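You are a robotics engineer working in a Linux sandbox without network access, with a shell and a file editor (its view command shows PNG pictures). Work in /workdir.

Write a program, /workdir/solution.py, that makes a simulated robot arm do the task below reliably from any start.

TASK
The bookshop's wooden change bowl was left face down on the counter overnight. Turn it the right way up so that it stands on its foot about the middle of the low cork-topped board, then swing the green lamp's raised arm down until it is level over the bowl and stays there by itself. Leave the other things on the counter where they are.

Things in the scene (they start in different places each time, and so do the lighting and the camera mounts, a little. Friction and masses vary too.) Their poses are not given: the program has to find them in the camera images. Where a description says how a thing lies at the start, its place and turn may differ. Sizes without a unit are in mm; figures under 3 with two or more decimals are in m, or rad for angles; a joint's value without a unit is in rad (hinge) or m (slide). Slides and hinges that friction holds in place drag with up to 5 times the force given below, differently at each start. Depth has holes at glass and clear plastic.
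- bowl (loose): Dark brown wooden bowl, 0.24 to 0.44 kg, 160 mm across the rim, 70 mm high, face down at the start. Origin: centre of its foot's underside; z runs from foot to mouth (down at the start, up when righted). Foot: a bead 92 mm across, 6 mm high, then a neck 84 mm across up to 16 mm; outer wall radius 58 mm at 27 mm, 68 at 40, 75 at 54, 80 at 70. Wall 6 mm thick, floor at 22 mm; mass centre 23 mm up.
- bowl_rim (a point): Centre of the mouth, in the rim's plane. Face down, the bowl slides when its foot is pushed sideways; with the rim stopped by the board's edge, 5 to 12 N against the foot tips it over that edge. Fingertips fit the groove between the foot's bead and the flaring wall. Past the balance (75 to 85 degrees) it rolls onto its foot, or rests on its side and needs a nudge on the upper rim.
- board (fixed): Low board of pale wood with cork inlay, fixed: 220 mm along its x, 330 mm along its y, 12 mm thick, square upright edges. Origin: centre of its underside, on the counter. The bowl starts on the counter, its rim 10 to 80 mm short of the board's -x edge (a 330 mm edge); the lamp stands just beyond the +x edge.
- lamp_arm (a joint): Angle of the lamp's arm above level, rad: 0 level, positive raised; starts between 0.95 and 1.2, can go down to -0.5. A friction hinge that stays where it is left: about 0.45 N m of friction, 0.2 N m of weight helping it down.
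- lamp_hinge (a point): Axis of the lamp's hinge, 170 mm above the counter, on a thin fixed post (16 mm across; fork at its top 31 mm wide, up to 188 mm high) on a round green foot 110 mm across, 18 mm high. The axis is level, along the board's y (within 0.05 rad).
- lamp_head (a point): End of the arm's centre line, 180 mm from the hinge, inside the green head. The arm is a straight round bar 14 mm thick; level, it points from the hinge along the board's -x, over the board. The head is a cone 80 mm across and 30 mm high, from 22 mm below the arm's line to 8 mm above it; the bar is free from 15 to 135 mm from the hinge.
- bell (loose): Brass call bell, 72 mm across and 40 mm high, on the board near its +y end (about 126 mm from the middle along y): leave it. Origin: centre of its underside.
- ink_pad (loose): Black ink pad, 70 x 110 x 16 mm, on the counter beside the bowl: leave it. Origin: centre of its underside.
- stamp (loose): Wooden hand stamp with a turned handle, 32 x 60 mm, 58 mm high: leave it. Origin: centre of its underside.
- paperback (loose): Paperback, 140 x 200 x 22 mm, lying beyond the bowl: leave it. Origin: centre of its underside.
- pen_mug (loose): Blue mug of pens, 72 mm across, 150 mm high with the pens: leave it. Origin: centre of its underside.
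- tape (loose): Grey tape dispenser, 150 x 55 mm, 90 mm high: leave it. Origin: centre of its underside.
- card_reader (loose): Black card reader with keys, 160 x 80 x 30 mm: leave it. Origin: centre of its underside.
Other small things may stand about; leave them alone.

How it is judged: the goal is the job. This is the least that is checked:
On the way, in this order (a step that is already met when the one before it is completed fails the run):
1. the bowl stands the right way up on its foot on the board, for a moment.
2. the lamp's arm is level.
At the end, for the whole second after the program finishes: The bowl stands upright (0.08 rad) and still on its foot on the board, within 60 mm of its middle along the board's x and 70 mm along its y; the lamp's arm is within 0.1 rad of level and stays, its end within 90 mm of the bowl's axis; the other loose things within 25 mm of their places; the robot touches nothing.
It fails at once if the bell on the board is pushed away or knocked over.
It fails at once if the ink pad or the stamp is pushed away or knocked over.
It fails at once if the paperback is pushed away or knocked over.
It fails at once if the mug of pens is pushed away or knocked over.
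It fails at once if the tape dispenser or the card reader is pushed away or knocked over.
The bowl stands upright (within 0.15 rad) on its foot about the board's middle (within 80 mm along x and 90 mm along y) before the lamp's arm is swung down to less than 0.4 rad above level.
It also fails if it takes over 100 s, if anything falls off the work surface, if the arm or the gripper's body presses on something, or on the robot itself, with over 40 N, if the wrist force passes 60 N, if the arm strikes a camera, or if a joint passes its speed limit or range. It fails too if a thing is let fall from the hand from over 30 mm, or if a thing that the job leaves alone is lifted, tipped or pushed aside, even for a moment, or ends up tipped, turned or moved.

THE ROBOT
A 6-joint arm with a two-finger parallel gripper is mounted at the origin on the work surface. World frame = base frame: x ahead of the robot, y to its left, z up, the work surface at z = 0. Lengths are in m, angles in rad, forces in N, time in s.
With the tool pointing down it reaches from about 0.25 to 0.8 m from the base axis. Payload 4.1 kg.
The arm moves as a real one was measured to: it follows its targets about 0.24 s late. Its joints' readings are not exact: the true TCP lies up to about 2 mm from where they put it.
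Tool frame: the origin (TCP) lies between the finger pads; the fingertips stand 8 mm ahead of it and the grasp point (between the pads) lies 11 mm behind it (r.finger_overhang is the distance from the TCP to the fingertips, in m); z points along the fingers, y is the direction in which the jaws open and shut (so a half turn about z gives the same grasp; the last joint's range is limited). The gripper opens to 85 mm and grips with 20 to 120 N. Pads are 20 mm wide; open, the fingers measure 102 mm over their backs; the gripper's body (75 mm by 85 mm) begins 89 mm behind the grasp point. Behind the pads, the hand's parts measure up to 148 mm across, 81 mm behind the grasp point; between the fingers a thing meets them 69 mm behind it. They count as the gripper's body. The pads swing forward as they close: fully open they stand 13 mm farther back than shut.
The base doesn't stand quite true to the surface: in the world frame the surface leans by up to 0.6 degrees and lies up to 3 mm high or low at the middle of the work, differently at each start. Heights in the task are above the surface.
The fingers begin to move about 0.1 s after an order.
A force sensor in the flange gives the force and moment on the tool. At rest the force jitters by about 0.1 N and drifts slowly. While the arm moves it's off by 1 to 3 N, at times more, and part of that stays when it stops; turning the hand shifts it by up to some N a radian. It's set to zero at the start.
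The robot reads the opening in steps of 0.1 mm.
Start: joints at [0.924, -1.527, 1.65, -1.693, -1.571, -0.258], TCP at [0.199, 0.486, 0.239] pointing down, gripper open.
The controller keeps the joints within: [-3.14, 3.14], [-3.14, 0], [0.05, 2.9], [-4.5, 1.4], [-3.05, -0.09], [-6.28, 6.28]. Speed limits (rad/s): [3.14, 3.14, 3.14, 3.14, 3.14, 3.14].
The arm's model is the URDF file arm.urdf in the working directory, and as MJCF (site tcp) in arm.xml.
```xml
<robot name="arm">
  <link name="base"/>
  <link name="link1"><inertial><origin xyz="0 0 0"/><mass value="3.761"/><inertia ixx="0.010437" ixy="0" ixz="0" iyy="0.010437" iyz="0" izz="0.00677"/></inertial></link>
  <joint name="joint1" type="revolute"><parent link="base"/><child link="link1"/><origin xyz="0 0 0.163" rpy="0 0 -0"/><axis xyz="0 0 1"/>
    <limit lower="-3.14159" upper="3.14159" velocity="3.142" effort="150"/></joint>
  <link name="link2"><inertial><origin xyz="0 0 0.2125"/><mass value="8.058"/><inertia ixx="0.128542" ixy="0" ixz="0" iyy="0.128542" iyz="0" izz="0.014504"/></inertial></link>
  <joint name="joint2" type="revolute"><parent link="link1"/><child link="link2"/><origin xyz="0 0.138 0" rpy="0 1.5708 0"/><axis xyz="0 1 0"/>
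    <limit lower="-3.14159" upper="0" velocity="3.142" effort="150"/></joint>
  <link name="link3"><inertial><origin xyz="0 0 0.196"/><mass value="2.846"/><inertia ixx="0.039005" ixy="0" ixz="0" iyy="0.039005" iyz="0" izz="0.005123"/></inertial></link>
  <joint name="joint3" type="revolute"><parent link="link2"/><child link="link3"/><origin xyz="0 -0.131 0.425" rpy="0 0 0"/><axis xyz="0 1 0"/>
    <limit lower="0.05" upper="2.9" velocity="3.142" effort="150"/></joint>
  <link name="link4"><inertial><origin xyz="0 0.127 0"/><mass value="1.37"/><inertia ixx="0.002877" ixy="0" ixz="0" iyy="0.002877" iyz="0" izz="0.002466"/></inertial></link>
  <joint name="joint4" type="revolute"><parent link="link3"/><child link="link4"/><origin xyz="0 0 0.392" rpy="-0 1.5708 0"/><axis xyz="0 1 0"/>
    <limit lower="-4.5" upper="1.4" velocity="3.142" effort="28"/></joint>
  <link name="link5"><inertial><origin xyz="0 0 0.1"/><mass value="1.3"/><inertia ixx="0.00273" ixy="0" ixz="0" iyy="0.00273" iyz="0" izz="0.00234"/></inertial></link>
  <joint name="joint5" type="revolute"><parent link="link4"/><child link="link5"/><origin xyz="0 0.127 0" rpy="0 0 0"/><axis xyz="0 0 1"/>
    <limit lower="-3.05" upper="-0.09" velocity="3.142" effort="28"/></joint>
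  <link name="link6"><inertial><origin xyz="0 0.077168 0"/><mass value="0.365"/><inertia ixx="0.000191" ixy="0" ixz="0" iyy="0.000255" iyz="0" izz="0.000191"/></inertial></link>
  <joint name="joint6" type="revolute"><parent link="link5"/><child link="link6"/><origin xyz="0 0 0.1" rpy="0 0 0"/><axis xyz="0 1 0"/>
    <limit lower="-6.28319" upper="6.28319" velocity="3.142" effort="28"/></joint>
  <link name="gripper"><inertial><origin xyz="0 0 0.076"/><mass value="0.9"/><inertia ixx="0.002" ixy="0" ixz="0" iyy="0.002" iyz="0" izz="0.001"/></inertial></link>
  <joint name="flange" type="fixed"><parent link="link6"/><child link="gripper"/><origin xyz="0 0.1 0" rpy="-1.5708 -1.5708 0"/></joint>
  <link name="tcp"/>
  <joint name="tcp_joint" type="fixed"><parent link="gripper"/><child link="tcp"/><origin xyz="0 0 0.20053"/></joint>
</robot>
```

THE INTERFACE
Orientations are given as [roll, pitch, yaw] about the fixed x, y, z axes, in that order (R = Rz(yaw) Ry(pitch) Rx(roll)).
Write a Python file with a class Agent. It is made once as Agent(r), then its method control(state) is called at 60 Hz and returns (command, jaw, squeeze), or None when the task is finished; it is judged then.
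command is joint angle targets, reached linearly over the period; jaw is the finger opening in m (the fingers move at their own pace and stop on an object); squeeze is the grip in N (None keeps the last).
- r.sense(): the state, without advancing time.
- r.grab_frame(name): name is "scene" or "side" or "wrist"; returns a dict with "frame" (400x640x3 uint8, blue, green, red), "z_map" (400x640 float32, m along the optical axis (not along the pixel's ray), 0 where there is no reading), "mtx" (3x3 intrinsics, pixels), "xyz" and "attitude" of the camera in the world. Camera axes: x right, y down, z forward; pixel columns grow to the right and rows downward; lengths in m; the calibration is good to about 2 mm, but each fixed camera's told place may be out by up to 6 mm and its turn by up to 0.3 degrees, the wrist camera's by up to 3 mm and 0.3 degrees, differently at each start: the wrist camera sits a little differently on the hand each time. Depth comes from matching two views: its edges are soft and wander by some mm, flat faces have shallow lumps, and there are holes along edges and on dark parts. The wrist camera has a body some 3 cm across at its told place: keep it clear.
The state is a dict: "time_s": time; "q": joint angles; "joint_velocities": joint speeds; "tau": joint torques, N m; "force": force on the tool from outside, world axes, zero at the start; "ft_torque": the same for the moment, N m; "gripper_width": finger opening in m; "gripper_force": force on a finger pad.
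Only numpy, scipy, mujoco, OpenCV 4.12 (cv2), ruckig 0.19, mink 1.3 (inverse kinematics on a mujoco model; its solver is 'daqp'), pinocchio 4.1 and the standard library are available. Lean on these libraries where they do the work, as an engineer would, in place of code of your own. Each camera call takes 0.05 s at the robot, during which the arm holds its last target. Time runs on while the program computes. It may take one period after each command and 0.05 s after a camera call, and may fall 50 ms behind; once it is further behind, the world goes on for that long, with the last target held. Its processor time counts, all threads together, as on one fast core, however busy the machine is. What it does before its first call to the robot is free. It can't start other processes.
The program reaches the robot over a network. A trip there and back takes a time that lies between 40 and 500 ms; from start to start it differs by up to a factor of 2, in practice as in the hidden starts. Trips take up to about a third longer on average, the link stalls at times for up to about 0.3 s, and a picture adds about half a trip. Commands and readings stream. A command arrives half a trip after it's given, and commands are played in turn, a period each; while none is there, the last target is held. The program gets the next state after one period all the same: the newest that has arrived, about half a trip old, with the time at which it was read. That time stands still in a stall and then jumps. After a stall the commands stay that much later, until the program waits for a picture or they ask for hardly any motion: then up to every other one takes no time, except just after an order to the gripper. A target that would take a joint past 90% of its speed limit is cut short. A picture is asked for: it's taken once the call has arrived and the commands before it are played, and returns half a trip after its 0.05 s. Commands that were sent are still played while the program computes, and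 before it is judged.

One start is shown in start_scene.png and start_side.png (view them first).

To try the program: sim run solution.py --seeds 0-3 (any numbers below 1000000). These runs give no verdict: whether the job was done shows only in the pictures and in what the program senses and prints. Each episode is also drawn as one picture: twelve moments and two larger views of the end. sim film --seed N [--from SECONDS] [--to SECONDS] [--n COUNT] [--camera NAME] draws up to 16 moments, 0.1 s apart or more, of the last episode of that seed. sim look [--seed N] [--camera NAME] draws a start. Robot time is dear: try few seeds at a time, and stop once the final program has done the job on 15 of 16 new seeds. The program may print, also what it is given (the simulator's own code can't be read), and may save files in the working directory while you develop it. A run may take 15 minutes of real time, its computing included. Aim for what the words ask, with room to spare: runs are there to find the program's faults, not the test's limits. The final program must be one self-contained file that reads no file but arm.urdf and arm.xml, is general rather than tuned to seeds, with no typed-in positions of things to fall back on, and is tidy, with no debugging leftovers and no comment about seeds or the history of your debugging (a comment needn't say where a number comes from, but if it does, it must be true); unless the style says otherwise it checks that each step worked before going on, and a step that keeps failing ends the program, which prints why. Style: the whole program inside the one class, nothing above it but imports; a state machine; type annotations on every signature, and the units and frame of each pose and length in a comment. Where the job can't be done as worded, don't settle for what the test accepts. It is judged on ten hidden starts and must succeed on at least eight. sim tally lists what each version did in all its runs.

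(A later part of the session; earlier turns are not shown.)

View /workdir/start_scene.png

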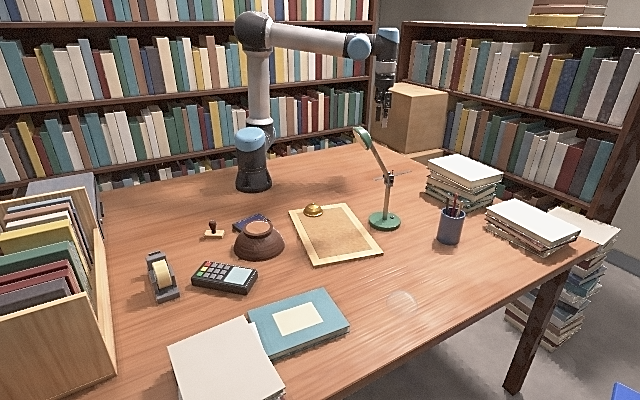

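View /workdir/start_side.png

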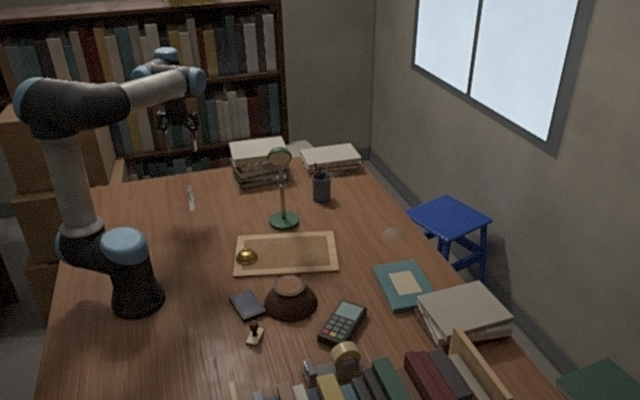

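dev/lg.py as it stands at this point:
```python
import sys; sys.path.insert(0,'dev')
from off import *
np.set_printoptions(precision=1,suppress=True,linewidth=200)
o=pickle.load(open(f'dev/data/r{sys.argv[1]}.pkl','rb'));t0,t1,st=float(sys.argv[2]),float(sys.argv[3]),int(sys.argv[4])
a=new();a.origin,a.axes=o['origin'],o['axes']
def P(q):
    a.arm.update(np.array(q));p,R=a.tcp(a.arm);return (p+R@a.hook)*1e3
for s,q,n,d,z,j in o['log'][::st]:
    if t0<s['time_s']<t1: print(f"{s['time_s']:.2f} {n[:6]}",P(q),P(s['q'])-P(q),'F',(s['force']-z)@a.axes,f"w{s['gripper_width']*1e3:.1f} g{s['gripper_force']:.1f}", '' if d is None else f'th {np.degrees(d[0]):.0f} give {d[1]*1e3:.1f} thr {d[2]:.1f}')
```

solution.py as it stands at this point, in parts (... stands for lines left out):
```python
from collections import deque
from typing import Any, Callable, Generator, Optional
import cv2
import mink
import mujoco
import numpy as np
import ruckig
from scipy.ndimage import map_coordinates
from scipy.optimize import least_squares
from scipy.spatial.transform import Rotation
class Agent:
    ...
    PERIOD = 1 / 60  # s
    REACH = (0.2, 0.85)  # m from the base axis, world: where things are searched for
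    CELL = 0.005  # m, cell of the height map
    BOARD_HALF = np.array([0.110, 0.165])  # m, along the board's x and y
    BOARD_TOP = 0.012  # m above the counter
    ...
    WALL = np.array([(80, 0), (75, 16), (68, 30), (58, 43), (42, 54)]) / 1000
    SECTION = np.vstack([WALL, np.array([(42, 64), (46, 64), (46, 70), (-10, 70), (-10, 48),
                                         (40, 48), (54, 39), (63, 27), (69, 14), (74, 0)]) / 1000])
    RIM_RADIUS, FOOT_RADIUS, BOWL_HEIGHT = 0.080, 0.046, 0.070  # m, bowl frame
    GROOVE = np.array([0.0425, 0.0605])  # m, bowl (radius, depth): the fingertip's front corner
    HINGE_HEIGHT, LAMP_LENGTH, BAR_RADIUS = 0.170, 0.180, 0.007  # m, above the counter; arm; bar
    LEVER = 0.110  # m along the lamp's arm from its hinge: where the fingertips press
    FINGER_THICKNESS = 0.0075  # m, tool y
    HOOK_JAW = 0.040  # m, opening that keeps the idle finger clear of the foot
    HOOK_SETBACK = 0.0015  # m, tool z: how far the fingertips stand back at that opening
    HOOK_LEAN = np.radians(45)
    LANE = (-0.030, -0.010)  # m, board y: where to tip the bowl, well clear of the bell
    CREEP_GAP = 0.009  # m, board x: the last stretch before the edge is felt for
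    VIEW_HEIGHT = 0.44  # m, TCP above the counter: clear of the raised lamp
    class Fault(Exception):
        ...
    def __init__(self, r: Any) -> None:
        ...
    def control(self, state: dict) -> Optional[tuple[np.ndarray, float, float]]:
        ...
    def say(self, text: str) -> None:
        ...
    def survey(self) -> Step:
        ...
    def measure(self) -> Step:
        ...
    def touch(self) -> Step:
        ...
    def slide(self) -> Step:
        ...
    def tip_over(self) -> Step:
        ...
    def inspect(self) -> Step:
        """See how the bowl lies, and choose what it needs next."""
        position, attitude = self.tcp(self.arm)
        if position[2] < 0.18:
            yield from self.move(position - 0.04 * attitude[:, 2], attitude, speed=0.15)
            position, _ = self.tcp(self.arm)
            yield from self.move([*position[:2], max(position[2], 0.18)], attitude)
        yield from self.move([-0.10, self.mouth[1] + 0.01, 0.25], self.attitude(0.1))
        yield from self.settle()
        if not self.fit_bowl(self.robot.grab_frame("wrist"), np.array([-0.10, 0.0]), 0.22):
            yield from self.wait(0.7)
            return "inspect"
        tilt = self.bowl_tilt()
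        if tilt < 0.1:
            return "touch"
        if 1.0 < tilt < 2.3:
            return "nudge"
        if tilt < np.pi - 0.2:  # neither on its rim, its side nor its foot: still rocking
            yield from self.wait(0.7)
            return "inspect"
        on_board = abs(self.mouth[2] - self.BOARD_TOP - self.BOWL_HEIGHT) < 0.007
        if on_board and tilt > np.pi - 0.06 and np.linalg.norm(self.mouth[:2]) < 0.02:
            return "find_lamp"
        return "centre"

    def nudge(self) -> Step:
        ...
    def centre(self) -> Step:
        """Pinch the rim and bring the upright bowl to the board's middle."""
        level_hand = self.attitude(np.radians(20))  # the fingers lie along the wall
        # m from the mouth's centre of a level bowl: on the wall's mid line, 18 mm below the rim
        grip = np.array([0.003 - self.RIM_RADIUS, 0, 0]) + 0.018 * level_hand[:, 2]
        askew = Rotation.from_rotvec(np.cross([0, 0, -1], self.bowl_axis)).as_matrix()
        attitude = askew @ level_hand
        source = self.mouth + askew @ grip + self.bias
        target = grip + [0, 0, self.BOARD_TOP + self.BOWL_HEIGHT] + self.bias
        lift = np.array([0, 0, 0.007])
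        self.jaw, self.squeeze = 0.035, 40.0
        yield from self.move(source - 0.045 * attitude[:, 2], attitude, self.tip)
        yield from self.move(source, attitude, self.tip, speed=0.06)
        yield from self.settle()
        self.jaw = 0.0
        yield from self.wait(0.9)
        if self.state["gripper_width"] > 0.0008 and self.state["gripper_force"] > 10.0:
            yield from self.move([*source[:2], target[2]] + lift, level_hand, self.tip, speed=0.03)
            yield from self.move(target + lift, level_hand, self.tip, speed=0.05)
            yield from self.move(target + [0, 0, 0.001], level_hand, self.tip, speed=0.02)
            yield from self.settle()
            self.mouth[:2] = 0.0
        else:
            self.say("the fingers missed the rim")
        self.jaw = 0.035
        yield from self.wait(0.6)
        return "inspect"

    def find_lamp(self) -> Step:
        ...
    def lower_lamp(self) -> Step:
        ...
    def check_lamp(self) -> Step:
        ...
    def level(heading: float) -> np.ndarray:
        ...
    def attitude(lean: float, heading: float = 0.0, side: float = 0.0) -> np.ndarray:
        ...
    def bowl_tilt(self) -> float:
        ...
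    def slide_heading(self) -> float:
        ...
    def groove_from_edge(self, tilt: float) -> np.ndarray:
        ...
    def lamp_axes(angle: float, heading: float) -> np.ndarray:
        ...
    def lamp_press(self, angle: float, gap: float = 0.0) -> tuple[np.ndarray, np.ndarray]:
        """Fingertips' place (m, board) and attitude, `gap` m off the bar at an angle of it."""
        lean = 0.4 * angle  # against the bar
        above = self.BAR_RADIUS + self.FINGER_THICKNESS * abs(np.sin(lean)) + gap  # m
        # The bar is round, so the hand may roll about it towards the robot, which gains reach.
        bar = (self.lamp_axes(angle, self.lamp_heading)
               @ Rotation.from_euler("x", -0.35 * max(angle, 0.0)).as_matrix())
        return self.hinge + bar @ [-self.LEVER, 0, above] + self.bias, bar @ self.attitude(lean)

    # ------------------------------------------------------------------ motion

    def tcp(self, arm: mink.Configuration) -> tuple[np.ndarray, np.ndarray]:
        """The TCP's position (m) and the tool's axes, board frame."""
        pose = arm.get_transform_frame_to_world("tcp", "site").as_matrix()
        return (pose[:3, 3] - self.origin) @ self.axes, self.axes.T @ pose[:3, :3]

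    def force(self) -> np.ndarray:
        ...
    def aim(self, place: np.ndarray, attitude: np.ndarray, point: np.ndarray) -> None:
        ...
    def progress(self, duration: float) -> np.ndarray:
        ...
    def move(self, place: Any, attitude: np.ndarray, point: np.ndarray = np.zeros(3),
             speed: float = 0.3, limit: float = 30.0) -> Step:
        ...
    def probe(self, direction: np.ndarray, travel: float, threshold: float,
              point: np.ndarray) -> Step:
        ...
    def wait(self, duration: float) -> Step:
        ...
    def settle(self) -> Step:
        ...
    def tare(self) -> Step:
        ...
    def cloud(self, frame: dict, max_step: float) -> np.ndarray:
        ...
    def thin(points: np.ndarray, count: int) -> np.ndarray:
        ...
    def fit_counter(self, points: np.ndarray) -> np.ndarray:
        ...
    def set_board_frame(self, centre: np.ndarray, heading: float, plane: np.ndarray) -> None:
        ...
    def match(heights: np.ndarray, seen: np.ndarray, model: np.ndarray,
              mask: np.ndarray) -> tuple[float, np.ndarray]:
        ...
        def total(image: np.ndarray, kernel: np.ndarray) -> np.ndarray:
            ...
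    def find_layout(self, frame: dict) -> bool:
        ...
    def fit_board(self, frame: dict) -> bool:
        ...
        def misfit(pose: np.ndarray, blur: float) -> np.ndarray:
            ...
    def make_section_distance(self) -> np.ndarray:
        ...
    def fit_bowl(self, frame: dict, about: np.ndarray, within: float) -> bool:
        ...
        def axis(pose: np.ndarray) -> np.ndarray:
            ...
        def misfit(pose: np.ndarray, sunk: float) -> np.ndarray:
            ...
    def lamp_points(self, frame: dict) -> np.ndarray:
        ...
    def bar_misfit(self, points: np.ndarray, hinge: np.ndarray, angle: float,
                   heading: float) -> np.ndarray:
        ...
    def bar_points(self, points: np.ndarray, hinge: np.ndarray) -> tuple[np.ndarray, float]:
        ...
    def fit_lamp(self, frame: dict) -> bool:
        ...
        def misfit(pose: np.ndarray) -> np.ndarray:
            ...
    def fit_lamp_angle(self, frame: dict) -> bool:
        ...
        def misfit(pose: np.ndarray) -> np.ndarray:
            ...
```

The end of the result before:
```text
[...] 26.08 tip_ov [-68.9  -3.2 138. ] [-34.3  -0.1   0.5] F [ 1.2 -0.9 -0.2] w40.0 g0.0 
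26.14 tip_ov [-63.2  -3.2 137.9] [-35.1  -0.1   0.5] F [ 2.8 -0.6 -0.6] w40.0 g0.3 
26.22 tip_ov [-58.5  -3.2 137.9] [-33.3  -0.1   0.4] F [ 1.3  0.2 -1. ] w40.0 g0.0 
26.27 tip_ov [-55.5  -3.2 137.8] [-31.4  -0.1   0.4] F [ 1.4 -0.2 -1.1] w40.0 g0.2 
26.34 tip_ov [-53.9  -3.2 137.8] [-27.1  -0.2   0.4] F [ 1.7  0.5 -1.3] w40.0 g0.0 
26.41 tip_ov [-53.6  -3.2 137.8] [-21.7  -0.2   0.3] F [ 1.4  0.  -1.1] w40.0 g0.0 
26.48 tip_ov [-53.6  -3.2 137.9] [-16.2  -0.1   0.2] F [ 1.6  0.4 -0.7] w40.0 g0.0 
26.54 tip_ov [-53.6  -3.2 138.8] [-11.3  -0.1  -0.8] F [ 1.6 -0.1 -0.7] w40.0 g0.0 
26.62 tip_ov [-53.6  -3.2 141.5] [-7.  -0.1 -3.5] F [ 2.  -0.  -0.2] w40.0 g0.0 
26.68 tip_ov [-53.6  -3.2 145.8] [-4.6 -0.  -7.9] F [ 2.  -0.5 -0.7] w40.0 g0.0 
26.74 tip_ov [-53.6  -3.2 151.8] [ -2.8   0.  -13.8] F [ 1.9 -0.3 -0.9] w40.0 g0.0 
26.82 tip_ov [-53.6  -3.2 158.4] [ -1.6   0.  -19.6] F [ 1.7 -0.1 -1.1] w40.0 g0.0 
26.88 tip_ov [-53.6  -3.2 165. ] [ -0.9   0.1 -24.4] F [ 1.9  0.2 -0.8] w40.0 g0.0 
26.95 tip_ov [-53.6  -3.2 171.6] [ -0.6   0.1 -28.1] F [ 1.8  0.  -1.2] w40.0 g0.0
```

```bash
cd /workdir; python3 - <<'E'
s=open('solution.py').read()
a=s.index("        bar = (self.lamp_axes(angle"); b=s.index("    # ------------------------------------------------------------------ motion")
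s=s[:a]+'''        roll = 0.35 * max(angle, 0.0)
        bar = self.lamp_axes(angle, self.lamp_heading) @ Rotation.from_euler("x", -roll).as_matrix()
        place = self.hinge + bar @ [-self.LEVER, -self.BAR_RADIUS * roll, above]
        return place + self.bias, bar @ self.attitude(lean)

'''+s[b:]
open('solution.py','w').write(s)
E
cat dev/wrap.py > dev/shove.py; cat >> dev/shove.py <<'E'
    def nudge(s):
        if s.tries['nudge']==1:
            s.jaw=0; A=s.attitude(0.0); foot=s.mouth+.07*s.bowl_axis
            yield from s.move(foot+[.045,0,.11],A,s.tip)
            yield from s.move(foot+[.045,0,-.025],A,s.tip,speed=.15)
            yield from s.move(foot+[-.012,0,-.025],A,s.tip,speed=.04)
            yield from s.move(foot+[.05,0,-.025],A,s.tip,speed=.1)
            yield from s.move(foot+[.05,0,.13],A,s.tip)
            return 'inspect'
        return (yield from super().nudge())
E
cat dev/wrap.py > dev/jam.py; cat >> dev/jam.py <<'E'
    def force(s):
        f=super().force()
        if s.running.__name__=='tip_over' and s.tries['tip']==1:
            s.n=getattr(s,'n',0)+1
            if s.n==240: return f+[0,50,0]
        return f
E
sim run dev/shove.py --seeds 8; sim run dev/jam.py --seeds 9
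```

```text
seed 8: ran (48.85 s, 0.78 s of it while the program computed)
  peaks (forces smoothed over 0.04 s; joint_speed as a share of its limit): {'wrist_N': 12.01, 'joint_speed': 0.36}
  printed:
      1.4 s  measure
      3.8 s  bowl: mouth at [-235.    4.    0.] mm, tilt 0 degrees
      3.8 s  touch
     10.4 s  foot touched -0.4 mm from where it was seen
     10.4 s  slide
     19.8 s  edge touched +3.4 mm from where it was seen
     19.8 s  tip
     29.2 s  inspect
     30.5 s  bowl: mouth at [-145.  -10.   76.] mm, tilt 106 degrees
     30.5 s  nudge
     36.3 s  inspect
     37.7 s  bowl: mouth at [-129.  -10.   80.] mm, tilt 165 degrees
     38.5 s  inspect
     39.1 s  bowl: mouth at [-128.  -10.   80.] mm, tilt 164 degrees
     40.0 s  inspect
     40.5 s  bowl: mouth at [-129.  -10.   80.] mm, tilt 165 degrees
     41.5 s  inspect
     42.0 s  bowl: mouth at [-128.  -10.   80.] mm, tilt 164 degrees
     43.0 s  inspect
     43.5 s  bowl: mouth at [-128.  -10.   80.] mm, tilt 164 degrees
     44.5 s  inspect
     45.0 s  bowl: mouth at [-128.  -10.   80.] mm, tilt 164 degrees
     46.0 s  inspect
     46.5 s  bowl: mouth at [-129.  -10.   80.] mm, tilt 165 degrees
     47.4 s  inspect
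     47.4 s  giving up: step 'inspect' keeps failing
    saved 9
seed 8 drawn, picture: /workdir/pics/film_10_8.png
1 run
seed 9: ran (81.21 s, 0.55 s of it while the program computed)
  peaks (forces smoothed over 0.04 s; joint_speed as a share of its limit): {'wrist_N': 11.15, 'joint_speed': 0.35}
  printed:
      1.4 s  measure
      3.7 s  bowl: mouth at [-269.   -4.    0.] mm, tilt 0 degrees
      3.7 s  touch
     10.7 s  foot touched -1.7 mm from where it was seen
     10.7 s  slide
     20.6 s  edge touched +3.9 mm from where it was seen
     20.6 s  tip
     23.8 s  the bowl jammed and was set down again
     23.8 s  inspect
     26.8 s  bowl: mouth at [-191.   -9.   -0.] mm, tilt 0 degrees
     26.8 s  touch
     33.1 s  foot touched -1.8 mm from where it was seen
     33.1 s  slide
     39.3 s  edge touched +4.1 mm from where it was seen
     39.3 s  tip
     48.7 s  inspect
     50.0 s  bowl: mouth at [-145.  -12.   75.] mm, tilt 106 degrees
     50.0 s  nudge
     54.1 s  inspect
     56.4 s  bowl: mouth at [-21.   1.  82.] mm, tilt 180 degrees
     56.4 s  centre
     63.0 s  inspect
     65.5 s  bowl: mouth at [-1. -4. 82.] mm, tilt 180 degrees
     65.5 s  find_lamp
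     69.4 s  lamp: hinge at [194.  13. 170.] mm, arm at 1.05 rad
     69.4 s  lower_lamp
     78.4 s  check_lamp
     79.7 s  lamp: arm at -0.001 rad
     79.7 s  the lamp's head is 18 mm from the bowl's axis
     79.7 s  done
    saved 10
seed 9 drawn, picture: /workdir/pics/film_11_9.png
1 run
```

```bash
cd /workdir; sim film --seed 8 --from 32.5 --to 38 --n 12 --camera wrist; python3 dev/lg.py 10 71 78 30
```

View /workdir/pics/film_10_8.png

```text
picture: /workdir/pics/part_3_8.png
71.13 lower_ [150.3   9.7 287.6] [17.1  9.   7.9] F [1.9 0.1 5.3] w0.0 g0.0 
71.64 lower_ [144.8   9.1 285.3] [5.7 0.8 2.4] F [ 2.  -0.   4.7] w0.0 g0.0 
72.15 lower_ [132.4   8.7 279.2] [8.8 0.2 4.5] F [ 2.1 -0.2  5. ] w0.0 g0.0 
72.64 lower_ [120.8   8.4 271.7] [9.1 0.2 5.9] F [7.7 1.2 8.3] w-0.0 g3.8 
73.14 lower_ [110.    8.1 263. ] [8.4 0.2 6.8] F [6.7 3.4 9. ] w-0.0 g4.0 
73.65 lower_ [100.3   7.8 253.2] [7.5 0.3 7.4] F [6.  5.3 9.7] w-0.0 g4.1 
74.15 lower_ [ 91.7   7.6 242.4] [6.6 0.4 8.1] F [4.7 6.6 9.6] w-0.0 g4.1 
74.64 lower_ [ 84.3   7.3 230.7] [5.8 0.5 8.8] F [4.5 6.9 9.3] w-0.0 g4.1 
75.15 lower_ [ 78.3   7.1 218.4] [4.7 0.6 9.1] F [3.9 8.1 9.4] w-0.0 g3.9 
75.65 lower_ [ 73.6   6.9 205.4] [3.7 0.6 9.5] F [4.1 8.9 9.4] w-0.0 g3.8 
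76.15 lower_ [ 70.3   6.8 192. ] [2.7 0.5 9.8] F [3.4 7.3 9.7] w-0.0 g3.6 
76.64 lower_ [ 68.6   6.7 178.6] [ 1.6  0.5 10. ] F [3.  6.7 9.2] w-0.0 g3.3 
77.15 lower_ [ 68.4   6.6 176.7] [0.5 0.3 1.2] F [ 3.3  6.1 10.1] w-0.0 g3.3 
77.65 lower_ [ 68.4   6.6 176.9] [0.5 0.3 0.1] F [ 3.3  5.7 10. ] w-0.0 g3.3
```

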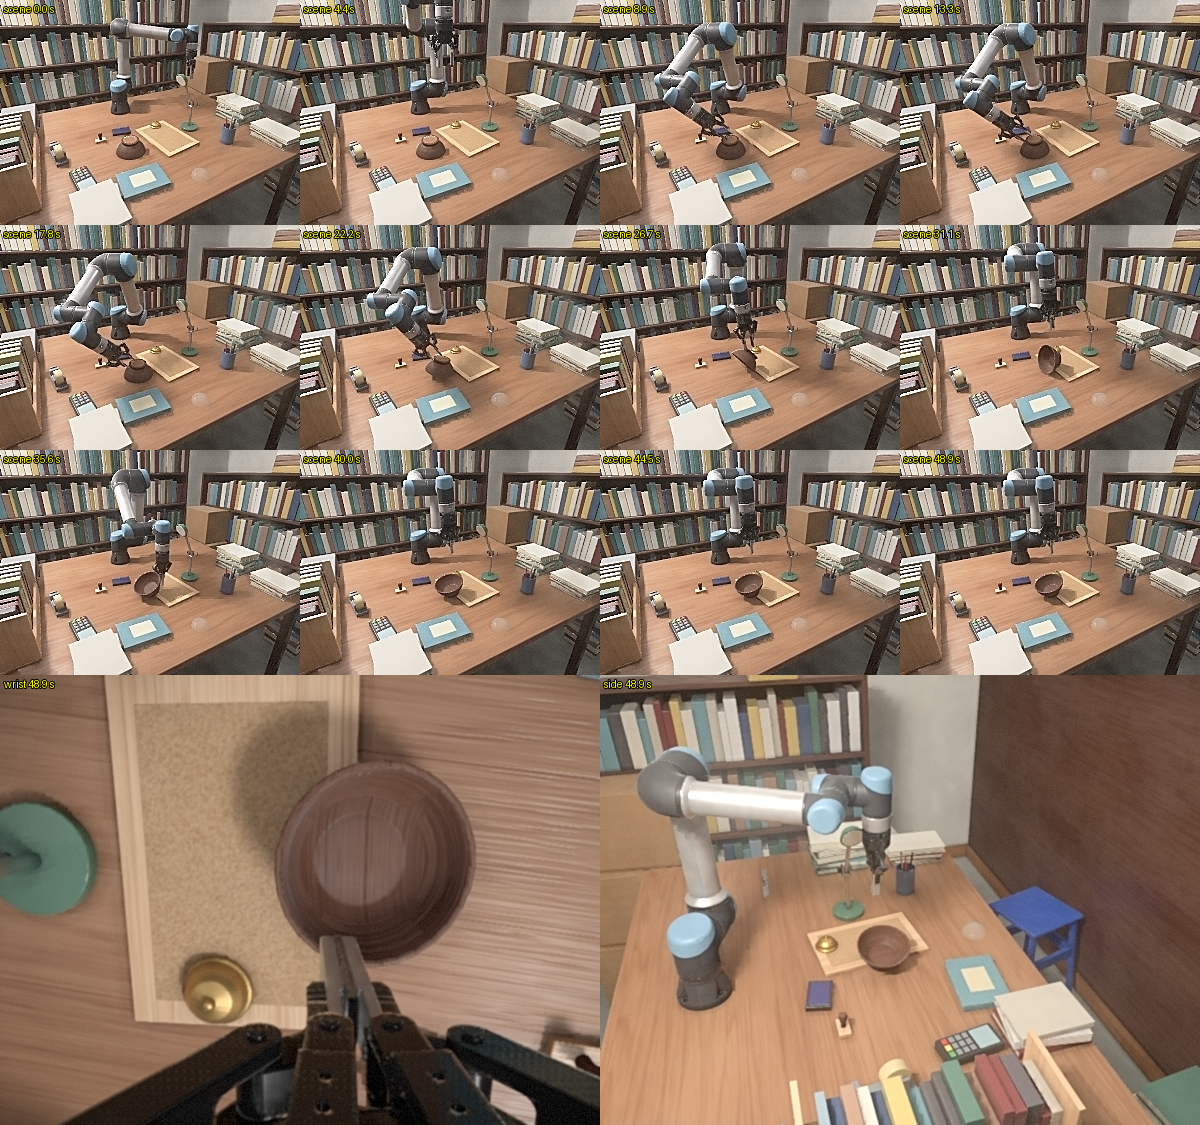

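```bash
cd /workdir; python3 - <<'E'
s=open('solution.py').read()
s=s.replace("if tilt < np.pi - 0.2:","if tilt < np.pi - 0.5:")
s=s.replace('"""Pinch the rim and bring the upright bowl to the board\'s middle."""','"""Pinch the rim of the bowl, standing or propped on the edge, and set it in the middle."""')
open('solution.py','w').write(s)
E
sim run dev/shove.py --seeds 8; cat -n solution.py; awk 'length>100{print FILENAME": "FNR}' solution.py
```

```text
seed 8: ran (66.0 s, 0.53 s of it while the program computed)
  peaks (forces smoothed over 0.04 s; joint_speed as a share of its limit): {'wrist_N': 15.41, 'joint_speed': 0.36}
  printed:
      1.4 s  measure
      3.8 s  bowl: mouth at [-235.    4.    0.] mm, tilt 0 degrees
      3.8 s  touch
     10.4 s  foot touched -0.4 mm from where it was seen
     10.4 s  slide
     19.8 s  edge touched +3.4 mm from where it was seen
     19.8 s  tip
     29.2 s  inspect
     30.5 s  bowl: mouth at [-145.  -10.   76.] mm, tilt 106 degrees
     30.5 s  nudge
     36.4 s  inspect
     37.7 s  bowl: mouth at [-128.  -10.   80.] mm, tilt 165 degrees
     37.7 s  centre
     47.2 s  inspect
     49.7 s  bowl: mouth at [-0.  0. 82.] mm, tilt 180 degrees
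     49.7 s  find_lamp
     53.6 s  lamp: hinge at [190.  -1. 170.] mm, arm at 1.16 rad
     53.6 s  lower_lamp
     63.1 s  check_lamp
     64.5 s  lamp: arm at -0.011 rad
     64.5 s  the lamp's head is 13 mm from the bowl's axis
     64.5 s  done
    saved 11
seed 8 drawn, picture: /workdir/pics/film_12_8.png
1 run
     1	from collections import deque
     2	from typing import Any, Callable, Generator, Optional
     3	
     4	import cv2
     5	import mink
     6	import mujoco
     7	import numpy as np
     8	import ruckig
     9	from scipy.ndimage import map_coordinates
    10	from scipy.optimize import least_squares
    11	from scipy.spatial.transform import Rotation
    12	
    13	
    14	class Agent:
    15	    """Tips the face-down bowl over the board's edge, centres it and lowers the lamp's arm.
    16	
    17	    Units are m, rad, N and s throughout. Frames:
    18	      world  the robot's base frame.
    19	      board  origin on the counter under the board's middle, x towards the lamp, z the counter's
    20	             normal. Every position below is in this frame unless its comment says otherwise.
    21	      tool   origin at the TCP, z along the fingers, y along the jaws' travel.
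    22	      bowl   origin at the centre of the mouth; its section is given as (radius, depth), the
    23	             depth running along the bowl's axis from the mouth to the foot.
    24	    The hand's attitude is a heading about the board's z and a lean: with a positive lean the
    25	    fingers point down and along the heading. The jaws open in the plane of the lean.
    26	    The bowl's tilt is 0 face down and pi upright.
    27	
    28	    Each state is a generator that yields once per control period and returns the next state.
    29	    """
    30	
    31	    Step = Generator[None, None, Any]
    32	
    33	    PERIOD = 1 / 60  # s
    34	    REACH = (0.2, 0.85)  # m from the base axis, world: where things are searched for
    35	    CELL = 0.005  # m, cell of the height map
    36	
    37	    BOARD_HALF = np.array([0.110, 0.165])  # m, along the board's x and y
    38	    BOARD_TOP = 0.012  # m above the counter
    39	    # Bowl frame, (radius, depth) in m: outer wall from rim to neck, then the whole section.
    40	    WALL = np.array([(80, 0), (75, 16), (68, 30), (58, 43), (42, 54)]) / 1000
    41	    SECTION = np.vstack([WALL, np.array([(42, 64), (46, 64), (46, 70), (-10, 70), (-10, 48),
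    42	                                         (40, 48), (54, 39), (63, 27), (69, 14), (74, 0)]) / 1000])
    43	    RIM_RADIUS, FOOT_RADIUS, BOWL_HEIGHT = 0.080, 0.046, 0.070  # m, bowl frame
    44	    GROOVE = np.array([0.0425, 0.0605])  # m, bowl (radius, depth): the fingertip's front corner
    45	
    46	    HINGE_HEIGHT, LAMP_LENGTH, BAR_RADIUS = 0.170, 0.180, 0.007  # m, above the counter; arm; bar
    47	    LEVER = 0.110  # m along the lamp's arm from its hinge: where the fingertips press
    48	
    49	    FINGER_THICKNESS = 0.0075  # m, tool y
    50	    HOOK_JAW = 0.040  # m, opening that keeps the idle finger clear of the foot
    51	    HOOK_SETBACK = 0.0015  # m, tool z: how far the fingertips stand back at that opening
    52	    HOOK_LEAN = np.radians(45)
    53	    LANE = (-0.030, -0.010)  # m, board y: where to tip the bowl, well clear of the bell
    54	    CREEP_GAP = 0.009  # m, board x: the last stretch before the edge is felt for
    55	    VIEW_HEIGHT = 0.44  # m, TCP above the counter: clear of the raised lamp
    56	
    57	    class Fault(Exception):
    58	        """Something has gone wrong that the program cannot put right."""
    59	
    60	    def __init__(self, r: Any) -> None:
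    61	        self.robot = r
    62	        self.arm = mink.Configuration(mujoco.MjModel.from_xml_path("arm.xml"))
    63	        self.sensed_arm = mink.Configuration(self.arm.model)
    64	        self.task = mink.FrameTask("tcp", "site", position_cost=1.0, orientation_cost=1.0)
    65	        self.limits = [mink.ConfigurationLimit(self.arm.model)]
    66	        self.section_distance = self.make_section_distance()
    67	        # Tool frame, m: the inner tip corner of the rear finger, and the shut fingers' tip.
    68	        self.hook = np.array([0, self.HOOK_JAW / 2, r.finger_overhang - self.HOOK_SETBACK])
    69	        self.tip = np.array([0, 0, r.finger_overhang])
    70	
    71	        self.origin, self.axes = np.zeros(3), np.eye(3)  # board frame in the world, m
    72	        self.mouth, self.bowl_axis = np.zeros(3), np.array([0.0, 0.0, 1.0])  # board frame, m
    73	        self.bias = np.zeros(3)  # m, board frame: places as touched minus places as seen
    74	        self.hinge = np.zeros(3)  # m, board frame
    75	        self.lamp_heading, self.lamp_angle = 0.0, 0.0  # rad: about the board's z; above level
    76	        self.lamp_goal = 0.0  # rad, the angle the fingertips are sent to
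    77	        self.jaw, self.squeeze = 0.085, 100.0  # m, N
    78	        self.state: dict = {}
    79	        self.forces: deque = deque(maxlen=4)  # N, world
    80	        self.force_zero = np.zeros(3)  # N, world
    81	        self.tries: dict[str, int] = {}
    82	        self.states: dict[str, Callable[[], Agent.Step]] = {
    83	            "survey": self.survey, "measure": self.measure, "touch": self.touch,
    84	            "slide": self.slide, "tip": self.tip_over, "inspect": self.inspect,
    85	            "nudge": self.nudge, "centre": self.centre, "find_lamp": self.find_lamp,
    86	            "lower_lamp": self.lower_lamp, "check_lamp": self.check_lamp}
    87	        self.running = self.survey()
    88	
    89	    # ------------------------------------------------------------------ state machine
    90	
    91	    def control(self, state: dict) -> Optional[tuple[np.ndarray, float, float]]:
    92	        if not self.state:
    93	            self.arm.update(np.array(state["q"]))
    94	        self.state = state
    95	        self.forces.append(np.array(state["force"]))
    96	        try:
    97	            while True:
    98	                try:
    99	                    next(self.running)
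   100	                    return self.arm.q, self.jaw, self.squeeze
   101	                except StopIteration as finished:
   102	                    name = finished.value
   103	                self.say(name)
   104	                if name == "done":
   105	                    return None
   106	                self.tries[name] = self.tries.get(name, 0) + 1
   107	                if self.tries[name] > (8 if name == "inspect" else 3):
   108	                    raise self.Fault(f"step '{name}' keeps failing")
   109	                self.running = self.states[name]()
   110	        except self.Fault as fault:
   111	            self.say(f"giving up: {fault}")
   112	            return None
   113	
   114	    def say(self, text: str) -> None:
   115	        print(f"{self.state['time_s']:5.1f} s  {text}")
   116	
   117	    def survey(self) -> Step:
   118	        """Find the board and the bowl roughly with a fixed camera, then rise."""
   119	        for camera in ("scene", "side", "scene"):
   120	            if self.find_layout(self.robot.grab_frame(camera)):
   121	                break
   122	        else:
   123	            raise self.Fault("the board and the bowl are not to be seen")
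   124	        position, attitude = self.tcp(self.arm)
   125	        yield from self.move([*position[:2], self.VIEW_HEIGHT - 0.02], attitude)
   126	        return "measure"
   127	
   128	    def measure(self) -> Step:
   129	        """Measure the counter, the board and the bowl from above with the wrist camera."""
   130	        yield from self.move([-0.13, 0.01, self.VIEW_HEIGHT], self.attitude(0.0), speed=0.5)
   131	        yield from self.settle()
   132	        frame = self.robot.grab_frame("wrist")
   133	        mouth = self.origin + self.axes @ self.mouth  # m, world
   134	        if not self.fit_board(frame):
   135	            return "measure"
   136	        about = ((mouth - self.origin) @ self.axes)[:2]
   137	        if not self.fit_bowl(frame, about, 0.09) or self.bowl_tilt() > 0.1:
   138	            return "measure"
   139	        return "touch"
   140	
   141	    def touch(self) -> Step:
   142	        """Touch the top of the foot, to learn the groove's height as the arm reckons it."""
   143	        attitude = self.attitude(self.HOOK_LEAN, self.slide_heading())
   144	        heel = self.hook + [0, self.FINGER_THICKNESS, 0]  # m, tool: the lowest corner
   145	        spot = np.array([self.mouth[0] - 0.02, self.mouth[1], self.BOWL_HEIGHT])
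   146	        self.jaw, self.squeeze = self.HOOK_JAW, 100.0
   147	        yield from self.move(spot + [0, 0, 0.04], attitude, heel)
   148	        yield from self.move(spot + [0, 0, 0.010], attitude, heel, speed=0.08)
   149	        yield from self.tare()
   150	        contact = yield from self.probe(np.array([0.0, 0.0, -1.0]), 0.022, 3.0, heel)
   151	        yield from self.move(spot + [0, 0, 0.015], attitude, heel)
   152	        if contact is None:
   153	            return "measure"
   154	        self.bias = np.array([0, 0, contact[2] - self.BOWL_HEIGHT])
   155	        self.say(f"foot touched {self.bias[2] * 1000:+.1f} mm from where it was seen")
   156	        return "slide"
   157	
   158	    def slide(self) -> Step:
   159	        """Put a fingertip in the groove and push the bowl until the board's edge stops it."""
   160	        heading = self.slide_heading()
   161	        attitude = self.attitude(self.HOOK_LEAN, heading)
   162	        ahead, along_x = self.level(heading), self.level(0.0)
   163	        radius, height = self.GROOVE
   164	        centre = np.array([*self.mouth[:2], height]) + self.bias  # on the bowl's axis
   165	        stop_x = -self.BOARD_HALF[0] - self.RIM_RADIUS  # the bowl's axis with the rim at the edge
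   166	        behind = centre - (radius + 0.016) * ahead
   167	        yield from self.move(behind + [0, 0, 0.025], attitude, self.hook)
   168	        yield from self.move(behind, attitude, self.hook, speed=0.08)
   169	        centre += ahead * (stop_x - self.CREEP_GAP - centre[0]) / ahead[0]
   170	        yield from self.move(centre - radius * ahead, attitude, self.hook, speed=0.04)
   171	        if heading != 0.0:
   172	            yield from self.move(centre - (radius + 0.003) * ahead, attitude, self.hook)
   173	            yield from self.move(centre - (radius + 0.003) * along_x,
   174	                                 self.attitude(self.HOOK_LEAN), self.hook)
   175	        yield from self.tare()
   176	        contact = yield from self.probe(along_x, 0.025, 5.0, self.hook)
   177	        if contact is None:
   178	            return "inspect"
   179	        self.mouth = np.array([stop_x, centre[1], 0.0])
   180	        self.bias[0] = contact[0] - (stop_x - radius)
   181	        self.say(f"edge touched {self.bias[0] * 1000:+.1f} mm from where it was seen")
   182	        return "tip"
   183	
   184	    def tip_over(self) -> Step:
   185	        """Carry the groove along its arc to the balance, giving way where the bowl binds."""
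   186	        edge = np.array([-self.BOARD_HALF[0], self.mouth[1], self.BOARD_TOP]) + self.bias
   187	        tilt, rate, jammed = 0.0, 0.0, False  # rad, rad/s
   188	        give = 0.0  # m, away from the edge
   189	        while 0.0 <= tilt < np.radians(61):
   190	            groove = edge + self.groove_from_edge(tilt)
   191	            outward = (groove - edge) / np.linalg.norm(groove - edge)
   192	            thrust = self.force() @ outward  # N
   193	            give += np.clip(0.00015 * (thrust - 7.0), -0.0005, 0.004) * self.PERIOD
   194	            give = max(give, -0.001)
   195	            jammed = jammed or give > 0.015 or np.linalg.norm(self.force()) > 40.0
   196	            wanted = -0.3 if jammed else np.interp(thrust, [12.0, 28.0], [0.15, 0.0])
   197	            rate += 0.08 * (wanted - rate)
   198	            tilt += rate * self.PERIOD
   199	            lean = np.interp(tilt, [0.0, np.radians(60)], [self.HOOK_LEAN, np.radians(5)])
   200	            self.aim(groove + give * outward, self.attitude(lean), self.hook)
   201	            yield
   202	        if jammed:
   203	            self.say("the bowl jammed and was set down again")
   204	            return "inspect"
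   205	        # A level stroke draws the foot past the balance and keeps ahead of the falling wall.
   206	        position, attitude = self.tcp(self.arm)
   207	        yield from self.move(position + [0.072, 0, -0.001], attitude, speed=0.09)
   208	        yield from self.move(position + [0.072, 0, 0.06], attitude, speed=0.1)
   209	        return "inspect"
   210	
   211	    def inspect(self) -> Step:
   212	        """See how the bowl lies, and choose what it needs next."""
   213	        position, attitude = self.tcp(self.arm)
   214	        if position[2] < 0.18:
   215	            yield from self.move(position - 0.04 * attitude[:, 2], attitude, speed=0.15)
   216	            position, _ = self.tcp(self.arm)
   217	            yield from self.move([*position[:2], max(position[2], 0.18)], attitude)
   218	        yield from self.move([-0.10, self.mouth[1] + 0.01, 0.25], self.attitude(0.1))
   219	        yield from self.settle()
   220	        if not self.fit_bowl(self.robot.grab_frame("wrist"), np.array([-0.10, 0.0]), 0.22):
   221	            yield from self.wait(0.7)
   222	            return "inspect"
   223	        tilt = self.bowl_tilt()
   224	        if tilt < 0.1:
   225	            return "touch"
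   226	        if 1.0 < tilt < 2.3:
   227	            return "nudge"
   228	        if tilt < np.pi - 0.5:  # neither on its rim, its side nor its foot: still rocking
   229	            yield from self.wait(0.7)
   230	            return "inspect"
   231	        on_board = abs(self.mouth[2] - self.BOARD_TOP - self.BOWL_HEIGHT) < 0.007
   232	        if on_board and tilt > np.pi - 0.06 and np.linalg.norm(self.mouth[:2]) < 0.02:
   233	            return "find_lamp"
   234	        return "centre"
   235	
   236	    def nudge(self) -> Step:
   237	        """Push the upper rim of the bowl on its side until it rolls onto its foot."""
   238	        heading = np.arctan2(self.bowl_axis[1], self.bowl_axis[0])
< truncated lines 267-486 >
...    yield from self.wait(0.1)
   459	        self.force_zero = np.mean(self.forces, axis=0)
   460	
   461	    # ------------------------------------------------------------------ perception
   462	
   463	    def cloud(self, frame: dict, max_step: float) -> np.ndarray:
   464	        """A picture's points (m, board), without those at depth steps over `max_step` m."""
   465	        depth, lens = frame["z_map"], frame["mtx"]
   466	        filled = cv2.medianBlur(depth, 3)
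   467	        step = cv2.morphologyEx(filled, cv2.MORPH_GRADIENT, np.ones((3, 3), np.uint8))
   468	        row, column = np.nonzero((depth > 0) & (step < max_step))
   469	        rays = np.column_stack([(column - lens[0, 2]) / lens[0, 0],
   470	                                (row - lens[1, 2]) / lens[1, 1], np.ones(len(row))])
   471	        turn = self.axes.T @ Rotation.from_euler("xyz", frame["attitude"]).as_matrix()
   472	        return (rays * depth[row, column, None]) @ turn.T + (frame["xyz"] - self.origin) @ self.axes
   473	
   474	    @staticmethod
   475	    def thin(points: np.ndarray, count: int) -> np.ndarray:
   476	        return points[np.linspace(0, len(points) - 1, min(count, len(points))).astype(int)]
   477	
   478	    def fit_counter(self, points: np.ndarray) -> np.ndarray:
   479	        """Plane z = a x + b y + c (m, the points' frame) of the bare counter, as (a, b, c)."""
   480	        points = self.thin(points[np.abs(points[:, 2]) < 0.02], 5000)
   481	        if len(points) < 500:
   482	            raise self.Fault("the counter is not to be seen")
   483	        design = np.column_stack([points[:, :2], np.ones(len(points))])
   484	        plane = np.array([0.0, 0.0, np.percentile(points[:, 2], 35)])
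   485	        for band in (0.008, 0.006, 0.005, 0.004, 0.003, 0.003):
   486	            near = np.abs(points[:, 2] - design @ plane) < band
   487	            plane = np.linalg.lstsq(design[near], points[near, 2], rcond=None)[0]
   488	        return plane
   489	
   490	    def set_board_frame(self, centre: np.ndarray, heading: float, plane: np.ndarray) -> None:
   491	        """Move the board frame to a centre (m), heading and plane given in the present one."""
   492	        z = np.array([-plane[0], -plane[1], 1.0]) / np.linalg.norm([*plane[:2], 1.0])
   493	        y = np.cross(z, self.level(heading))
   494	        y /= np.linalg.norm(y)
   495	        self.origin = self.origin + self.axes @ [*centre, plane @ [*centre, 1.0]]
   496	        self.axes = self.axes @ np.column_stack([np.cross(y, z), y, z])
   497	
   498	    @staticmethod
   499	    def match(heights: np.ndarray, seen: np.ndarray, model: np.ndarray,
   500	              mask: np.ndarray) -> tuple[float, np.ndarray]:
   501	        """Least RMS difference (m) of a height model over a height map, and its cell."""
   502	        def total(image: np.ndarray, kernel: np.ndarray) -> np.ndarray:
   503	            return cv2.filter2D(np.float32(image), -1, np.float32(kernel),
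   504	                                borderType=cv2.BORDER_CONSTANT)
   505	
   506	        count = total(seen, mask)
   507	        error = (total(seen * heights ** 2, mask) - 2 * total(seen * heights, mask * model)
   508	                 + total(seen, mask * model ** 2)) / np.maximum(count, 1)
   509	        error[count < 0.5 * mask.sum()] = np.inf
   510	        cell = np.unravel_index(np.argmin(error), error.shape)
   511	        return float(np.sqrt(abs(error[cell]))), np.array(cell)
   512	
   513	    def find_layout(self, frame: dict) -> bool:
   514	        """Place the board frame and the bowl to within some mm, while the board frame is unset."""
   515	        points = self.cloud(frame, 0.03)
   516	        reach = np.hypot(points[:, 0], points[:, 1])
   517	        points = points[(reach > self.REACH[0]) & (reach < self.REACH[1]) & (points[:, 0] > 0)]
   518	        plane = self.fit_counter(points)
   519	        height = points[:, 2] - points[:, :2] @ plane[:2] - plane[2]
   520	        points, height = points[np.abs(height) < 0.25], height[np.abs(height) < 0.25]
   521	        corner = points[:, :2].min(axis=0)  # m, world
   522	        cells = np.round((points[:, :2] - corner) / self.CELL).astype(int)
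   523	        sums, counts = np.zeros((2, *(cells.max(axis=0) + 1)))
   524	        np.add.at(sums, tuple(cells.T), height)
   525	        np.add.at(counts, tuple(cells.T), 1)
   526	        heights, seen = sums / np.maximum(counts, 1), counts > 0
   527	
   528	        x, y = np.mgrid[-44:45, -44:45] * self.CELL  # m from a model's centre, world axes
   529	        radius = np.hypot(x, y)
   530	        dome = np.where(radius < self.FOOT_RADIUS, self.BOWL_HEIGHT,
   531	                        np.interp(radius, *self.WALL[::-1].T))
   532	        bowl_error, cell = self.match(heights, seen, dome, radius < self.RIM_RADIUS + 0.01)
   533	        bowl = corner + cell * self.CELL  # m, world
   534	        fits = []
   535	        for heading in np.radians(np.arange(0, 180, 5)):
   536	            c, s = np.cos(heading), np.sin(heading)
   537	            outside = np.maximum(np.abs(c * x + s * y) - self.BOARD_HALF[0],
   538	                                 np.abs(c * y - s * x) - self.BOARD_HALF[1])
   539	            error, cell = self.match(heights, seen & (np.abs(heights) < 0.028),
   540	                                     (outside < 0) * self.BOARD_TOP, outside < 0.025)
   541	            fits.append((error, heading, *(corner + cell * self.CELL)))
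   542	        board_error, heading, *board = min(fits)
   543	        across = (board - bowl) @ self.level(heading)[:2]  # m from the bowl to the board's middle
   544	        if bowl_error > 0.02 or board_error > 0.007 or not 0.17 < abs(across) < 0.31:
   545	            return False
   546	        self.set_board_frame(np.array(board), heading + np.pi * (across < 0), plane)
   547	        self.mouth = (np.array([*bowl, self.origin[2]]) - self.origin) @ self.axes
   548	        return True
   549	
   550	    def fit_board(self, frame: dict) -> bool:
   551	        """Refine the board frame from the step along the board's outline."""
   552	        points = self.cloud(frame, 0.012)
   553	        points = points[(np.abs(points[:, 0] + 0.08) < 0.3) & (np.abs(points[:, 1]) < 0.28)]
   554	        outside = (np.abs(points[:, :2]) - self.BOARD_HALF).max(axis=1)
   555	        plane = self.fit_counter(points[outside > 0.02])
   556	        points[:, 2] -= points[:, :2] @ plane[:2] + plane[2]
   557	        points = self.thin(points[(np.abs(outside) < 0.03) & (np.abs(points[:, 2]) < 0.017)], 6000)
   558	        if len(points) < 2000:
   559	            return False
   560	
   561	        def misfit(pose: np.ndarray, blur: float) -> np.ndarray:
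   562	            local = (points - [*pose[:2], 0]) @ Rotation.from_euler("z", pose[2]).as_matrix()
   563	            beyond = (np.abs(local[:, :2]) - self.BOARD_HALF - pose[3]).max(axis=1)
   564	            return self.BOARD_TOP * (1 - np.tanh(beyond / blur)) / 2 - points[:, 2]
   565	
   566	        pose = np.zeros(4)  # centre x, y (m), heading, and the outline's spread (m) in the depth
   567	        for blur in (0.008, 0.003):
   568	            fit = least_squares(misfit, pose, args=(blur,), loss="soft_l1", f_scale=0.002,
   569	                                x_scale=[1, 1, 5, 1], max_nfev=20)
   570	            pose = fit.x
   571	        if np.median(np.abs(fit.fun)) > 0.0025 or abs(pose[3]) > 0.006:
   572	            return False
   573	        self.set_board_frame(pose[:2], pose[2], plane)
   574	        return True
   575	
   576	    def make_section_distance(self) -> np.ndarray:
   577	        """Signed distance (m) to the bowl's section, in 0.5 mm cells from (-50, -50) mm."""
   578	        solid = np.zeros((340, 400), np.uint8)
   579	        cv2.fillPoly(solid, [np.round((self.SECTION + 0.05) * 2000).astype(np.int32)], 1)
   580	        outside = cv2.distanceTransform(1 - solid, cv2.DIST_L2, cv2.DIST_MASK_PRECISE)
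   581	        inside = cv2.distanceTransform(solid, cv2.DIST_L2, cv2.DIST_MASK_PRECISE)
   582	        return (outside - np.maximum(inside - 1, 0)).astype(float) / 2000
   583	
   584	    def fit_bowl(self, frame: dict, about: np.ndarray, within: float) -> bool:
   585	        """Fit the pose of the bowl, which lies `within` m of `about` (x, y in m, board)."""
   586	        points = self.cloud(frame, 0.012)
   587	        floor = np.where(points[:, 0] < -self.BOARD_HALF[0] - 0.005, 0.0, self.BOARD_TOP)
   588	        points = points[(points[:, 2] > floor + 0.02) & (points[:, 2] < 0.18)]
   589	        top = points[(points[:, 2] > 0.062) & (np.linalg.norm(points[:, :2] - about, axis=1) < within)]
   590	        if len(top) < 200:
   591	            return False
   592	        x, y = np.percentile(top[:, :2], [3, 97], axis=0).mean(axis=0)  # m
   593	        points = self.thin(points[np.linalg.norm(points[:, :2] - [x, y], axis=1) < 0.095], 1200)
   594	        guesses = [([x, y, 0.0], 0.0),  # (mouth's centre in m, tilt)
   595	                   ([x - 0.03, y, self.RIM_RADIUS], np.radians(105)),
   596	                   ([x, y, self.BOARD_TOP + self.BOWL_HEIGHT], np.pi)]
   597	
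   598	        def axis(pose: np.ndarray) -> np.ndarray:
   599	            return Rotation.from_euler("xy", pose[3:]).as_matrix()[:, 2]
   600	
   601	        rays = points - (frame["xyz"] - self.origin) @ self.axes
   602	        rays /= np.linalg.norm(rays, axis=1, keepdims=True)
   603	
   604	        def misfit(pose: np.ndarray, sunk: float) -> np.ndarray:
   605	            offset = points + sunk * rays - pose[:3]
   606	            depth = offset @ axis(pose)
   607	            radius = np.sqrt(np.maximum((offset ** 2).sum(axis=1) - depth ** 2, 0))
   608	            cells = (np.array([depth, radius]) + 0.05) * 2000
   609	            return sunk + map_coordinates(self.section_distance, cells, order=1, mode="nearest")
   610	
   611	        fits = []
   612	        for mouth, tilt in guesses:
   613	            pose = np.array([*mouth, 0.0, tilt])  # mouth's centre (m), turns about x and y
   614	            # Points sunk to mid-wall come first, so that the wall's two faces are not mistaken.
   615	            for sunk, scale in ((0.004, 0.010), (0.003, 0.003), (0.0, 0.002)):
   616	                fit = least_squares(misfit, pose, args=(sunk,), loss="cauchy", f_scale=scale,
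   617	                                    x_scale=[1, 1, 1, 10, 10], max_nfev=15)
   618	                pose = fit.x
   619	            fits.append(fit)
   620	        best = min(fits, key=lambda fit: fit.cost)
   621	        if np.mean(np.abs(best.fun) < 0.003) < 0.7:
   622	            self.say("the bowl's pose is not clear")
   623	            return False
   624	        self.mouth, self.bowl_axis = best.x[:3], axis(best.x)
   625	        self.say(f"bowl: mouth at {np.round(self.mouth * 1000)} mm, "
   626	                 f"tilt {np.degrees(self.bowl_tilt()):.0f} degrees")
   627	        return True
   628	
   629	    def lamp_points(self, frame: dict) -> np.ndarray:
   630	        """Points (m, board) of the lamp above its post: beyond the board, below the hand."""
   631	        points = self.cloud(frame, 0.012)
   632	        hand, _ = self.tcp(self.arm)
   633	        return points[(points[:, 2] > self.HINGE_HEIGHT - 0.05) & (points[:, 2] < hand[2] - 0.035)
   634	                      & (np.abs(points[:, 0] - 0.12) < 0.16) & (np.abs(points[:, 1]) < 0.09)]
   635	
   636	    def bar_misfit(self, points: np.ndarray, hinge: np.ndarray, angle: float,
   637	                   heading: float) -> np.ndarray:
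   638	        """Distance (m) of points from the bar's surface, for a hinge (m, board) and angles."""
   639	        local = (points - hinge) @ self.lamp_axes(angle, heading)
   640	        return np.hypot(local[:, 1], local[:, 2]) - self.BAR_RADIUS
   641	
   642	    def bar_points(self, points: np.ndarray, hinge: np.ndarray) -> tuple[np.ndarray, float]:
   643	        """The points (m, board) on the bar's free length, and the angle they suggest."""
   644	        offset = points - hinge
   645	        radius = np.hypot(offset[:, 0], offset[:, 2])
   646	        free = (radius > 0.035) & (radius < 0.125) & (np.abs(offset[:, 1]) < 0.025)
   647	        free &= offset[:, 0] < 0.2 * offset[:, 2]
   648	        if free.sum() < 100:
   649	            return points[:0], 0.0
   650	        angles = np.arctan2(offset[free, 2], -offset[free, 0]) - self.BAR_RADIUS / radius[free]
   651	        return self.thin(points[free], 1000), float(np.median(angles))
   652	
   653	    def fit_lamp(self, frame: dict) -> bool:
   654	        """Fit the hinge and the raised arm."""
   655	        points = self.lamp_points(frame)
   656	        fork = points[np.abs(points[:, 2] - self.HINGE_HEIGHT - 0.005) < 0.015]
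   657	        if len(fork) < 30:
   658	            return False
   659	        bar, angle = self.bar_points(points, np.array([*np.median(fork[:, :2], axis=0),
   660	                                                       self.HINGE_HEIGHT]))
   661	        if len(bar) == 0:
   662	            return False
   663	
   664	        def misfit(pose: np.ndarray) -> np.ndarray:
   665	            hinge = np.array([*pose[:2], self.HINGE_HEIGHT])
   666	            return np.append(self.bar_misfit(bar, hinge, *pose[2:]), 0.03 * pose[3])
   667	
   668	        pose = [*np.median(fork[:, :2], axis=0), angle, 0.0]  # hinge x, y (m), angle, heading
   669	        fit = least_squares(misfit, pose, loss="soft_l1", f_scale=0.001, x_scale=[1, 1, 10, 10])
   670	        if np.median(np.abs(fit.fun)) > 0.002 or not 0.7 < fit.x[2] < 1.4:
   671	            return False
   672	        self.hinge = np.array([*fit.x[:2], self.HINGE_HEIGHT])
   673	        self.lamp_angle, self.lamp_heading = fit.x[2], np.clip(fit.x[3], -0.05, 0.05)
   674	        self.say(f"lamp: hinge at {np.round(self.hinge * 1000)} mm, arm at {self.lamp_angle:.2f} rad")
   675	        return True
   676	
   677	    def fit_lamp_angle(self, frame: dict) -> bool:
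   678	        """Fit the arm's angle about the known hinge."""
   679	        bar, angle = self.bar_points(self.lamp_points(frame), self.hinge)
   680	        if len(bar) == 0:
   681	            return False
   682	
   683	        def misfit(pose: np.ndarray) -> np.ndarray:
   684	            return self.bar_misfit(bar, self.hinge + [0, *pose[1:]], pose[0], self.lamp_heading)
   685	
   686	        pose = [angle, 0.0, 0.0]  # angle, and the hinge's apparent shift (m, board y and z)
   687	        fit = least_squares(misfit, pose, loss="soft_l1", f_scale=0.001, x_scale=[10, 1, 1])
   688	        if np.median(np.abs(fit.fun)) > 0.002:
   689	            return False
   690	        self.lamp_angle = fit.x[0]
   691	        self.say(f"lamp: arm at {self.lamp_angle:+.3f} rad")
   692	        return True
solution.py: 589
solution.py: 674
```

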